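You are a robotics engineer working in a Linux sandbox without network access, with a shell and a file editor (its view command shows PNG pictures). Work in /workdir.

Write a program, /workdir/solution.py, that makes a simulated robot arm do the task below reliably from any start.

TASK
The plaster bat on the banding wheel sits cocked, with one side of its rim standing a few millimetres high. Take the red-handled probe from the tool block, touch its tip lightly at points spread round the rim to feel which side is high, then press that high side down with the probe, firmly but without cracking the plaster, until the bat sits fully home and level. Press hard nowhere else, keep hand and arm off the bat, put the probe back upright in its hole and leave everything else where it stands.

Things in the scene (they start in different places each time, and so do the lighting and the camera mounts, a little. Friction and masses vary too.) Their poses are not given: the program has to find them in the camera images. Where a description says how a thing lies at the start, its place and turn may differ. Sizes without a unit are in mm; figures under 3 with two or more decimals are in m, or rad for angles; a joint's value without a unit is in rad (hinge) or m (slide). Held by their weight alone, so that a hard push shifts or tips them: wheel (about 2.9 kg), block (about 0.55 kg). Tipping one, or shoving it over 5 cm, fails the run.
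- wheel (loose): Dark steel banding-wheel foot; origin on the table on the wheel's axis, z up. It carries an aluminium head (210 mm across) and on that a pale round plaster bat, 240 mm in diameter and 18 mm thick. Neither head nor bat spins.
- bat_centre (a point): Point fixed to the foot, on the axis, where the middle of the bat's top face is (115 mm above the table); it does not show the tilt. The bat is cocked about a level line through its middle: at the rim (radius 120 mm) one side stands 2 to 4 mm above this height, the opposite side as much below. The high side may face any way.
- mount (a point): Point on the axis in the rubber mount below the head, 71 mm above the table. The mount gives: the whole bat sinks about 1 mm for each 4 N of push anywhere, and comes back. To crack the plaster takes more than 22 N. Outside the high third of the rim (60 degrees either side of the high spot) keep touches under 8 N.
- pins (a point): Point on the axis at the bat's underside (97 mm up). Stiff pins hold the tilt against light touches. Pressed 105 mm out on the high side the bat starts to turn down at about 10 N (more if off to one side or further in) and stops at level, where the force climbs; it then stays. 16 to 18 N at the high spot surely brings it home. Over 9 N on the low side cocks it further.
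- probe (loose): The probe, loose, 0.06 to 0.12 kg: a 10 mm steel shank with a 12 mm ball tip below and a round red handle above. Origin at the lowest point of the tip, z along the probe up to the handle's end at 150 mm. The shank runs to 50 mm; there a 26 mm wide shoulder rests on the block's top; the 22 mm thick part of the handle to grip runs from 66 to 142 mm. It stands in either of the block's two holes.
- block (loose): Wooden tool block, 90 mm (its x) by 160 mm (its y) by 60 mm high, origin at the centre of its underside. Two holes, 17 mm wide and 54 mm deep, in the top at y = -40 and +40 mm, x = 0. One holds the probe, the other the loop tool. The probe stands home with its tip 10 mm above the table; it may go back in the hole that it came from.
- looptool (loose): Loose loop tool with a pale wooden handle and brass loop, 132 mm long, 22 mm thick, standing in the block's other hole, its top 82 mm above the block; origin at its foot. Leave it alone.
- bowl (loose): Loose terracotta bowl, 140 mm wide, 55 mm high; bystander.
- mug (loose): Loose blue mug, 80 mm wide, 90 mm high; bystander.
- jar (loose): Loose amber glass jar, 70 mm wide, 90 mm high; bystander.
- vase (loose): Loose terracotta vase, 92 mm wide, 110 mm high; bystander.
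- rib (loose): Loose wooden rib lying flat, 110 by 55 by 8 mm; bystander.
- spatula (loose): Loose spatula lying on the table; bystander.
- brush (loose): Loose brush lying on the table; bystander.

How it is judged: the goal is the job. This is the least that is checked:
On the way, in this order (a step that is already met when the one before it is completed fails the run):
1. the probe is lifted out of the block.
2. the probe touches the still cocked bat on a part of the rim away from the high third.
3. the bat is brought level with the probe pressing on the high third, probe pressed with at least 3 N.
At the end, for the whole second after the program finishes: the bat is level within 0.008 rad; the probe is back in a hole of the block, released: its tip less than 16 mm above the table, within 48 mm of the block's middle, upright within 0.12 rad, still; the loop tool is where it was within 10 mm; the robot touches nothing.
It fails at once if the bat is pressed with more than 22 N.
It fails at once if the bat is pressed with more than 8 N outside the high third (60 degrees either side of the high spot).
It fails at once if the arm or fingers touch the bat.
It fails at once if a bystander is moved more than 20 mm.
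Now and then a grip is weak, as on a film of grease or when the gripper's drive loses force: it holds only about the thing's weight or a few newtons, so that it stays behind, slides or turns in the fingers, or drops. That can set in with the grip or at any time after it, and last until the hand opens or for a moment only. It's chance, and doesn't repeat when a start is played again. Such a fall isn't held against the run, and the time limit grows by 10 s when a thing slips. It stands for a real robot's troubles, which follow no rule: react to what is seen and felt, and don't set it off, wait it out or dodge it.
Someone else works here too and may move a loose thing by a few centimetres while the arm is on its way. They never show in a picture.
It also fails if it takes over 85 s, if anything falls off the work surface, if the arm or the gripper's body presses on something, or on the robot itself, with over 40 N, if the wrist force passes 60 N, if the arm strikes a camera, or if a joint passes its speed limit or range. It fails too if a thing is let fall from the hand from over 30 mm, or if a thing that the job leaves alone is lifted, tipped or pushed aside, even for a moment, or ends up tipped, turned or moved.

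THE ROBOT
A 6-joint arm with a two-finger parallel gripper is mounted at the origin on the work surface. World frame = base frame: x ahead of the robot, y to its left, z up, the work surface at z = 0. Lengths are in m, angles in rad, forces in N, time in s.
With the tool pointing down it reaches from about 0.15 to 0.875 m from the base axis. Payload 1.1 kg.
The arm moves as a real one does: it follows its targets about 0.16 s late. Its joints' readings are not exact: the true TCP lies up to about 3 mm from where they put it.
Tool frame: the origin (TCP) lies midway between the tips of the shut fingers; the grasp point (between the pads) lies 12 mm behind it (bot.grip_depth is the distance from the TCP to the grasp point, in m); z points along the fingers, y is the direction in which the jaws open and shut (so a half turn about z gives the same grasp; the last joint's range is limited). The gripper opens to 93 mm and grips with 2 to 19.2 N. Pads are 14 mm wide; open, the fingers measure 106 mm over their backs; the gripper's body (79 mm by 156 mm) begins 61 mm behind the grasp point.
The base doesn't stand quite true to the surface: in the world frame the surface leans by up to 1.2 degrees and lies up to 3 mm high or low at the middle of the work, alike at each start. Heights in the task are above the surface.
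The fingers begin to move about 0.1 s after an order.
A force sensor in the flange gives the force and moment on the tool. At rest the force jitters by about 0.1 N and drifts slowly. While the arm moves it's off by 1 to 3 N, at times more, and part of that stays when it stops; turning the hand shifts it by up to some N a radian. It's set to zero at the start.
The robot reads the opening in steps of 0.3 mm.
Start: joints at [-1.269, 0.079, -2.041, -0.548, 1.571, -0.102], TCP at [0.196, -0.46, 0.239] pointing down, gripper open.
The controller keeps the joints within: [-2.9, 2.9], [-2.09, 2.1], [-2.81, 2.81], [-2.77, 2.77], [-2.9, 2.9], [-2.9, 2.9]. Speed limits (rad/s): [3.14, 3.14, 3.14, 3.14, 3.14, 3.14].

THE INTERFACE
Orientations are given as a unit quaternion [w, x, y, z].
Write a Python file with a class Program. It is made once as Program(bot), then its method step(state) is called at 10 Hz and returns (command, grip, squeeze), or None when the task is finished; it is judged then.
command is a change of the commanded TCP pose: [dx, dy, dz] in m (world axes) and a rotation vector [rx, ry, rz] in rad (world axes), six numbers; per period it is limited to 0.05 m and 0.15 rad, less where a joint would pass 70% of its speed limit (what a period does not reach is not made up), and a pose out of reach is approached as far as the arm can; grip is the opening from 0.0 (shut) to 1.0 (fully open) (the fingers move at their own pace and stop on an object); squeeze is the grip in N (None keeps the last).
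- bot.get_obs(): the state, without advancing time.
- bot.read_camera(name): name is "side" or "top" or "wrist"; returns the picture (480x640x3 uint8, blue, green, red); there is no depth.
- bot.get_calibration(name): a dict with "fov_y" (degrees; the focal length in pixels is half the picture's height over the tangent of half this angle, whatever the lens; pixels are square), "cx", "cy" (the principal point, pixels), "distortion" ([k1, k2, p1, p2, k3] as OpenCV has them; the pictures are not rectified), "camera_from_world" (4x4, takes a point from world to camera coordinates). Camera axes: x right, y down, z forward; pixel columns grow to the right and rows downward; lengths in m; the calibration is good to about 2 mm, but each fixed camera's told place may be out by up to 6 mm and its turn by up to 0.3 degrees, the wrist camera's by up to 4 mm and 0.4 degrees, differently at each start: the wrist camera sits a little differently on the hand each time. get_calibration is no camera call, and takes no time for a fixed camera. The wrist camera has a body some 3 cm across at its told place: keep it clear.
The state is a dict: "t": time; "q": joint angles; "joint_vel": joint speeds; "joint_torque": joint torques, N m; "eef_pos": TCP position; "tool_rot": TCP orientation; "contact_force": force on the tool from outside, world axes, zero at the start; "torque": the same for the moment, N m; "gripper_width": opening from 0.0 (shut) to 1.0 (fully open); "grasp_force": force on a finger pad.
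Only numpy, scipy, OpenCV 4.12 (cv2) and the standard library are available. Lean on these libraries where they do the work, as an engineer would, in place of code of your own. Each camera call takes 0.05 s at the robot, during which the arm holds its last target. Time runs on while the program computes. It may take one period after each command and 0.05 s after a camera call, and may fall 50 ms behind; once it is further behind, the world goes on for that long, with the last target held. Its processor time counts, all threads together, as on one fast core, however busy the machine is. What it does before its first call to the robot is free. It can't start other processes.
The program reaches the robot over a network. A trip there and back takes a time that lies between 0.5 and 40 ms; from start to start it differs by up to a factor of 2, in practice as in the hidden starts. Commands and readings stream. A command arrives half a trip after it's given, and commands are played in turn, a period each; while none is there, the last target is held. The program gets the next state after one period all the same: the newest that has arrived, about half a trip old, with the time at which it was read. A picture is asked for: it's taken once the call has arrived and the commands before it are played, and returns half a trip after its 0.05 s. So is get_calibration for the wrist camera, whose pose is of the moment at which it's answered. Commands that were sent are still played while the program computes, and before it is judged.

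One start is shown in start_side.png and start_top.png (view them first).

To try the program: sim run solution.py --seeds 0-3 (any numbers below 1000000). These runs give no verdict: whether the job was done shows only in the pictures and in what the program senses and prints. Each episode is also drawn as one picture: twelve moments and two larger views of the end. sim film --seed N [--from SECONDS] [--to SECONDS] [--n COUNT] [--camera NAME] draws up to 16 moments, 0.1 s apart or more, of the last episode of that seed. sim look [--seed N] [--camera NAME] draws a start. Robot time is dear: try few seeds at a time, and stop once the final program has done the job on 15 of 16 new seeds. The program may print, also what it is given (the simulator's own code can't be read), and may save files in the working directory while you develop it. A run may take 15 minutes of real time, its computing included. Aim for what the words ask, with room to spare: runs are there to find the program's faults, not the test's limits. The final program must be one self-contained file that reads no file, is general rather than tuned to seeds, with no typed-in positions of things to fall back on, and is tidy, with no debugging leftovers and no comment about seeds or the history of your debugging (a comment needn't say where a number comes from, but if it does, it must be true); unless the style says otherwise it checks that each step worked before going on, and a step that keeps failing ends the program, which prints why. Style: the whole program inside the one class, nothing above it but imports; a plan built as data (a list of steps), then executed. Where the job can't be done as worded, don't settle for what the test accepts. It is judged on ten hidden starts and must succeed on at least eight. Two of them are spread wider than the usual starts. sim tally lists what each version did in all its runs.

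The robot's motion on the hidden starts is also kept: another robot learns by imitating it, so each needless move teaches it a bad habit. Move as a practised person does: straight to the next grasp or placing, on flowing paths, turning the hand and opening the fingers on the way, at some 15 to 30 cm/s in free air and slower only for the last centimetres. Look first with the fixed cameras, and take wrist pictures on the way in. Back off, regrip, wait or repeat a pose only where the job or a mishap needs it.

View /workdir/start_side.png

View /workdir/start_top.png

```bash
cd /workdir; ls -la; sim --help; sim run --help; sim look --help; sim film --help; nproc; python3 -V
```

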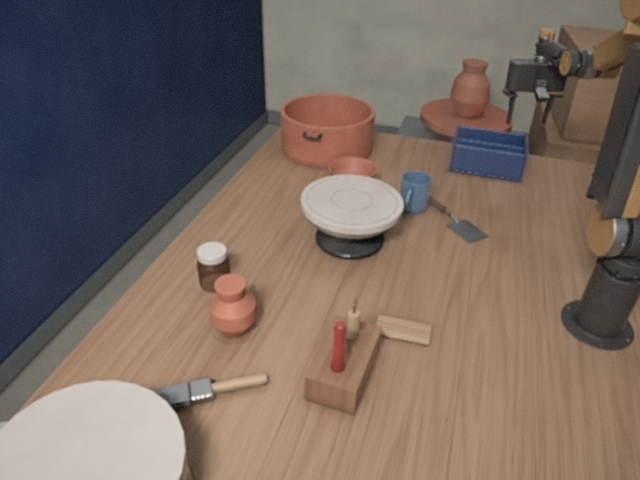

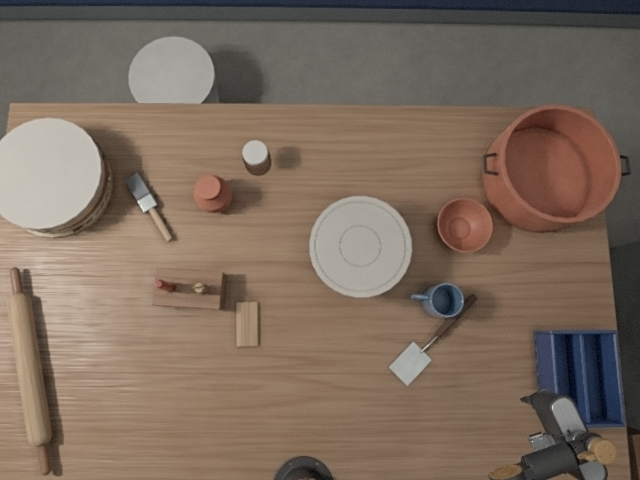

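```text
total 760
drwxr-xr-x  3 agent agent   4096 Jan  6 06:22 .
drwxr-xr-x 23 root  root    4096 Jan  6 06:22 ..
drwxr-xr-x  2 agent agent   4096 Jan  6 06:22 pics
-rw-r--r--  1 agent agent 391101 Jan  1  1970 start_side.png
-rw-r--r--  1 agent agent 370493 Jan  1  1970 start_top.png
usage: sim [-h] {run,look,film,tally} ...

positional arguments:
  {run,look,film,tally}

options:
  -h, --help            show this help message and exit
usage: sim run [-h] [--seeds SEEDS] [--film] program

positional arguments:
  program

options:
  -h, --help     show this help message and exit
  --seeds SEEDS
  --film
usage: sim look [-h] [--seed SEED] [--camera CAMERA]

options:
  -h, --help       show this help message and exit
  --seed SEED
  --camera CAMERA
usage: sim film [-h] [--seed SEED] [--from START] [--to STOP] [--n N]
                [--camera CAMERA]

options:
  -h, --help       show this help message and exit
  --seed SEED
  --from START
  --to STOP
  --n N
  --camera CAMERA
4
Python 3.13.15
```

```bash
cd /workdir; for s in 0 1 2; do sim look --seed $s; done; sim look --seed 0 --camera wrist; ls -la pics; sim tally; python3 -c "import matplotlib; print(1)"; pip list 2>/dev/null
```

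```text
picture: /workdir/pics/look_1.png
picture: /workdir/pics/look_2.png
picture: /workdir/pics/look_3.png
picture: /workdir/pics/look_4.png
total 1548
drwxr-xr-x 2 agent agent   4096 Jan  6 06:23 .
drwxr-xr-x 3 agent agent   4096 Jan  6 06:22 ..
-rw-r--r-- 1 agent agent 375059 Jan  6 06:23 look_1.png
-rw-r--r-- 1 agent agent 416118 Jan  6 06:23 look_2.png
-rw-r--r-- 1 agent agent 380257 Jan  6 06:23 look_3.png
-rw-r--r-- 1 agent agent 401005 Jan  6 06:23 look_4.png
no runs yet
Traceback (most recent call last):
  File "<string>", line 1, in <module>
    import matplotlib; print(1)
    ^^^^^^^^^^^^^^^^^
ModuleNotFoundError: No module named 'matplotlib'
```

View /workdir/pics/look_1.png

View /workdir/pics/look_2.png

View /workdir/pics/look_3.png

View /workdir/pics/look_4.png

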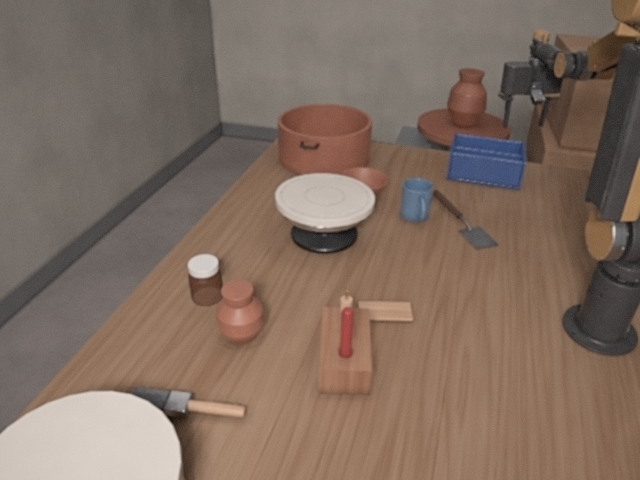

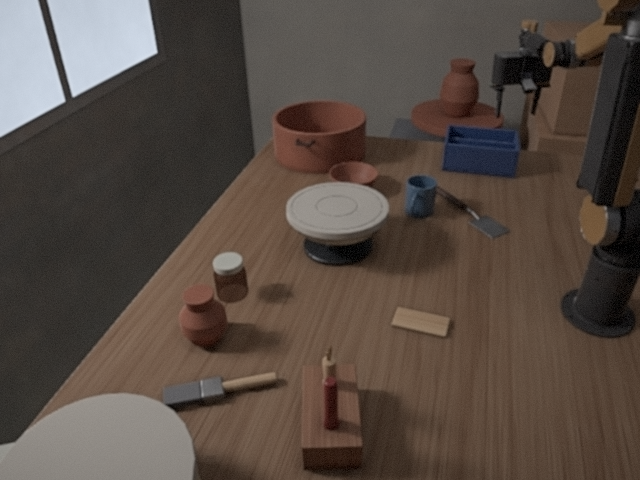

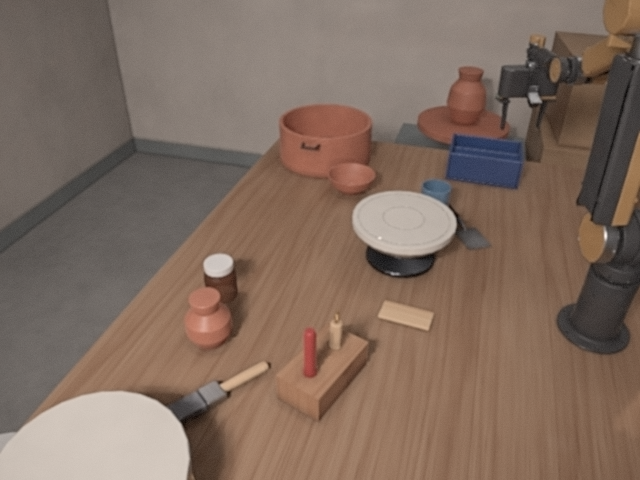

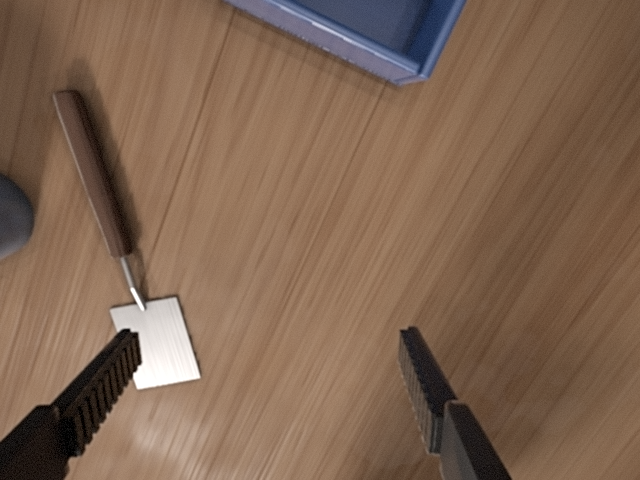

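```bash
cd /workdir; mkdir -p dev data; cat > dev/grab.py <<'E'
import numpy as np, pickle, time, os
class Program:
    def __init__(s,bot):
        s.bot=bot
    def step(s,st):
        b=s.bot
        d={'state':st,'gd':b.grip_depth}
        for n in('top','side','wrist'):
            d[n]=(b.read_camera(n),b.get_calibration(n))
        k=len([f for f in os.listdir('/workdir/data') if f.startswith('s')])
        pickle.dump(d,open('/workdir/data/s%d_%d.pk'%(k,time.time_ns()%100000),'wb'))
        if k==0: print(st,b.grip_depth,[d[n][1] for n in('top','side','wrist')], dir(b))
        return None
E
time sim run dev/grab.py --seeds 0-7; ls data
```

```text
seed 0: ran (1.57 s)
  peaks (forces smoothed over 0.04 s; joint_speed as a share of its limit): {'wrist_N': 0.01, 'joint_speed': 0.0}
seed 1: ran (1.58 s)
  peaks (forces smoothed over 0.04 s; joint_speed as a share of its limit): {'wrist_N': 0.01, 'joint_speed': 0.0}
  printed:
    {'t': 0.0, 'q': array([-1.26929345,  0.07925038, -2.04170509, -0.54763337,  1.57081299,
           -0.10229026]), 'joint_vel': array([-0.00017157,  0.00027256, -0.00143746,  0.00043964,  0.00164593,
            0.00115387]), 'joint_torque': array([-4.68383557e-02, -9.69725341e+00,  8.56461048e+00, -1.66845123e+00,
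           -3.45246694e-03,  3.13043057e-03]), 'eef_pos': array([ 0.19629048, -0.45916864,  0.23757374]), 'tool_rot': array([-8.06216664e-04,  8.34537897e-01, -5.50949093e-01, -9.72091506e-04]), 'contact_force': array([0., 0., 0.]), 'torque': array([0.00582989, 0.00388637, 0.00219677]), 'grasp_force': 0.0, 'gripper_width': 1.0011168384879725} 0.0115 [{'fov_y': 52.01085334332562, 'cx': 315.8972302428994, 'cy': 237.75924349071065, 'distortion': array([-0.02907572,  0.        ,  0.        ,  0.        ,  0.        ]), 'camera_from_world': array([[-0.01985875, -0.99967156, -0.0161991 , -0.00373516],
           [-0.98265862,  0.02250326, -0.18405335,  0.59644053],
           [ 0.18435743,  0.01226311, -0.98278276,  1.15098664],
           [ 0.        ,  0.        ,  0.        ,  1.        ]])}, {'fov_y': 49.054694525448994, 'cx': 325.05645538042273, 'cy': 235.10306791482114, 'distortion': array([-0.08501817,  0.        ,  0.        ,  0.        ,  0.        ]), 'camera_from_world': array([[-0.96698481, -0.25406078, -0.01983689,  0.56743223],
           [-0.12837098,  0.55287862, -0.82331411,  0.16347331],
           [ 0.22013922, -0.79358575, -0.56723926,  1.07219353],
           [ 0.        ,  0.        ,  0.        ,  1.        ]])}, {'fov_y': 57.396107049022355, 'cx': 315.2678219381922, 'cy': 242.62801683904468, 'distortion': array([0.03771211, 0.        , 0.        , 0.        , 0.        ]), 'camera_from_world': array([[-9.19811369e-01, -3.92360289e-01, -6.70111945e-04,
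            -1.57474179e-02],
           [-3.72224232e-01,  8.72063697e-01,  3.17732638e-01,
             4.32475026e-01],
           [-1.24081289e-01,  2.92503525e-01, -9.48180110e-01,
             5.46067800e-01],
           [ 0.00000000e+00,  0.00000000e+00,  0.00000000e+00,
             1.00000000e+00]])}] ['PlanningError', '__class__', '__delattr__', '__dict__', '__dir__', '__doc__', '__eq__', '__format__', '__ge__', '__getattribute__', '__getstate__', '__gt__', '__hash__', '__init__', '__init_subclass__', '__le__', '__lt__', '__module__', '__ne__', '__new__', '__reduce__', '__reduce_ex__', '__repr__', '__setattr__', '__sizeof__', '__str__', '__subclasshook__', '__weakref__', 'get_calibration', 'get_obs', 'grip_depth', 'read_camera']
seed 2: ran (1.61 s)
  peaks (forces smoothed over 0.04 s; joint_speed as a share of its limit): {'wrist_N': 0.01, 'joint_speed': 0.0}
seed 3: ran (1.61 s)
  peaks (forces smoothed over 0.04 s; joint_speed as a share of its limit): {'wrist_N': 0.01, 'joint_speed': 0.0}
seed 4: ran (1.58 s)
  peaks (forces smoothed over 0.04 s; joint_speed as a share of its limit): {'wrist_N': 0.01, 'joint_speed': 0.0}
seed 5: ran (1.61 s)
  peaks (forces smoothed over 0.04 s; joint_speed as a share of its limit): {'wrist_N': 0.01, 'joint_speed': 0.0}
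seed 6: ran (1.58 s)
  peaks (forces smoothed over 0.04 s; joint_speed as a share of its limit): {'wrist_N': 0.01, 'joint_speed': 0.0}
seed 7: ran (1.61 s)
  peaks (forces smoothed over 0.04 s; joint_speed as a share of its limit): {'wrist_N': 0.01, 'joint_speed': 0.0}
8 run
s0_90844.pk
s1_13517.pk
s2_41171.pk
s3_19754.pk
s4_33001.pk
s5_82084.pk
s6_77988.pk
s7_87916.pk

real	0m28.292s
user	0m0.066s
sys	0m0.017s
```

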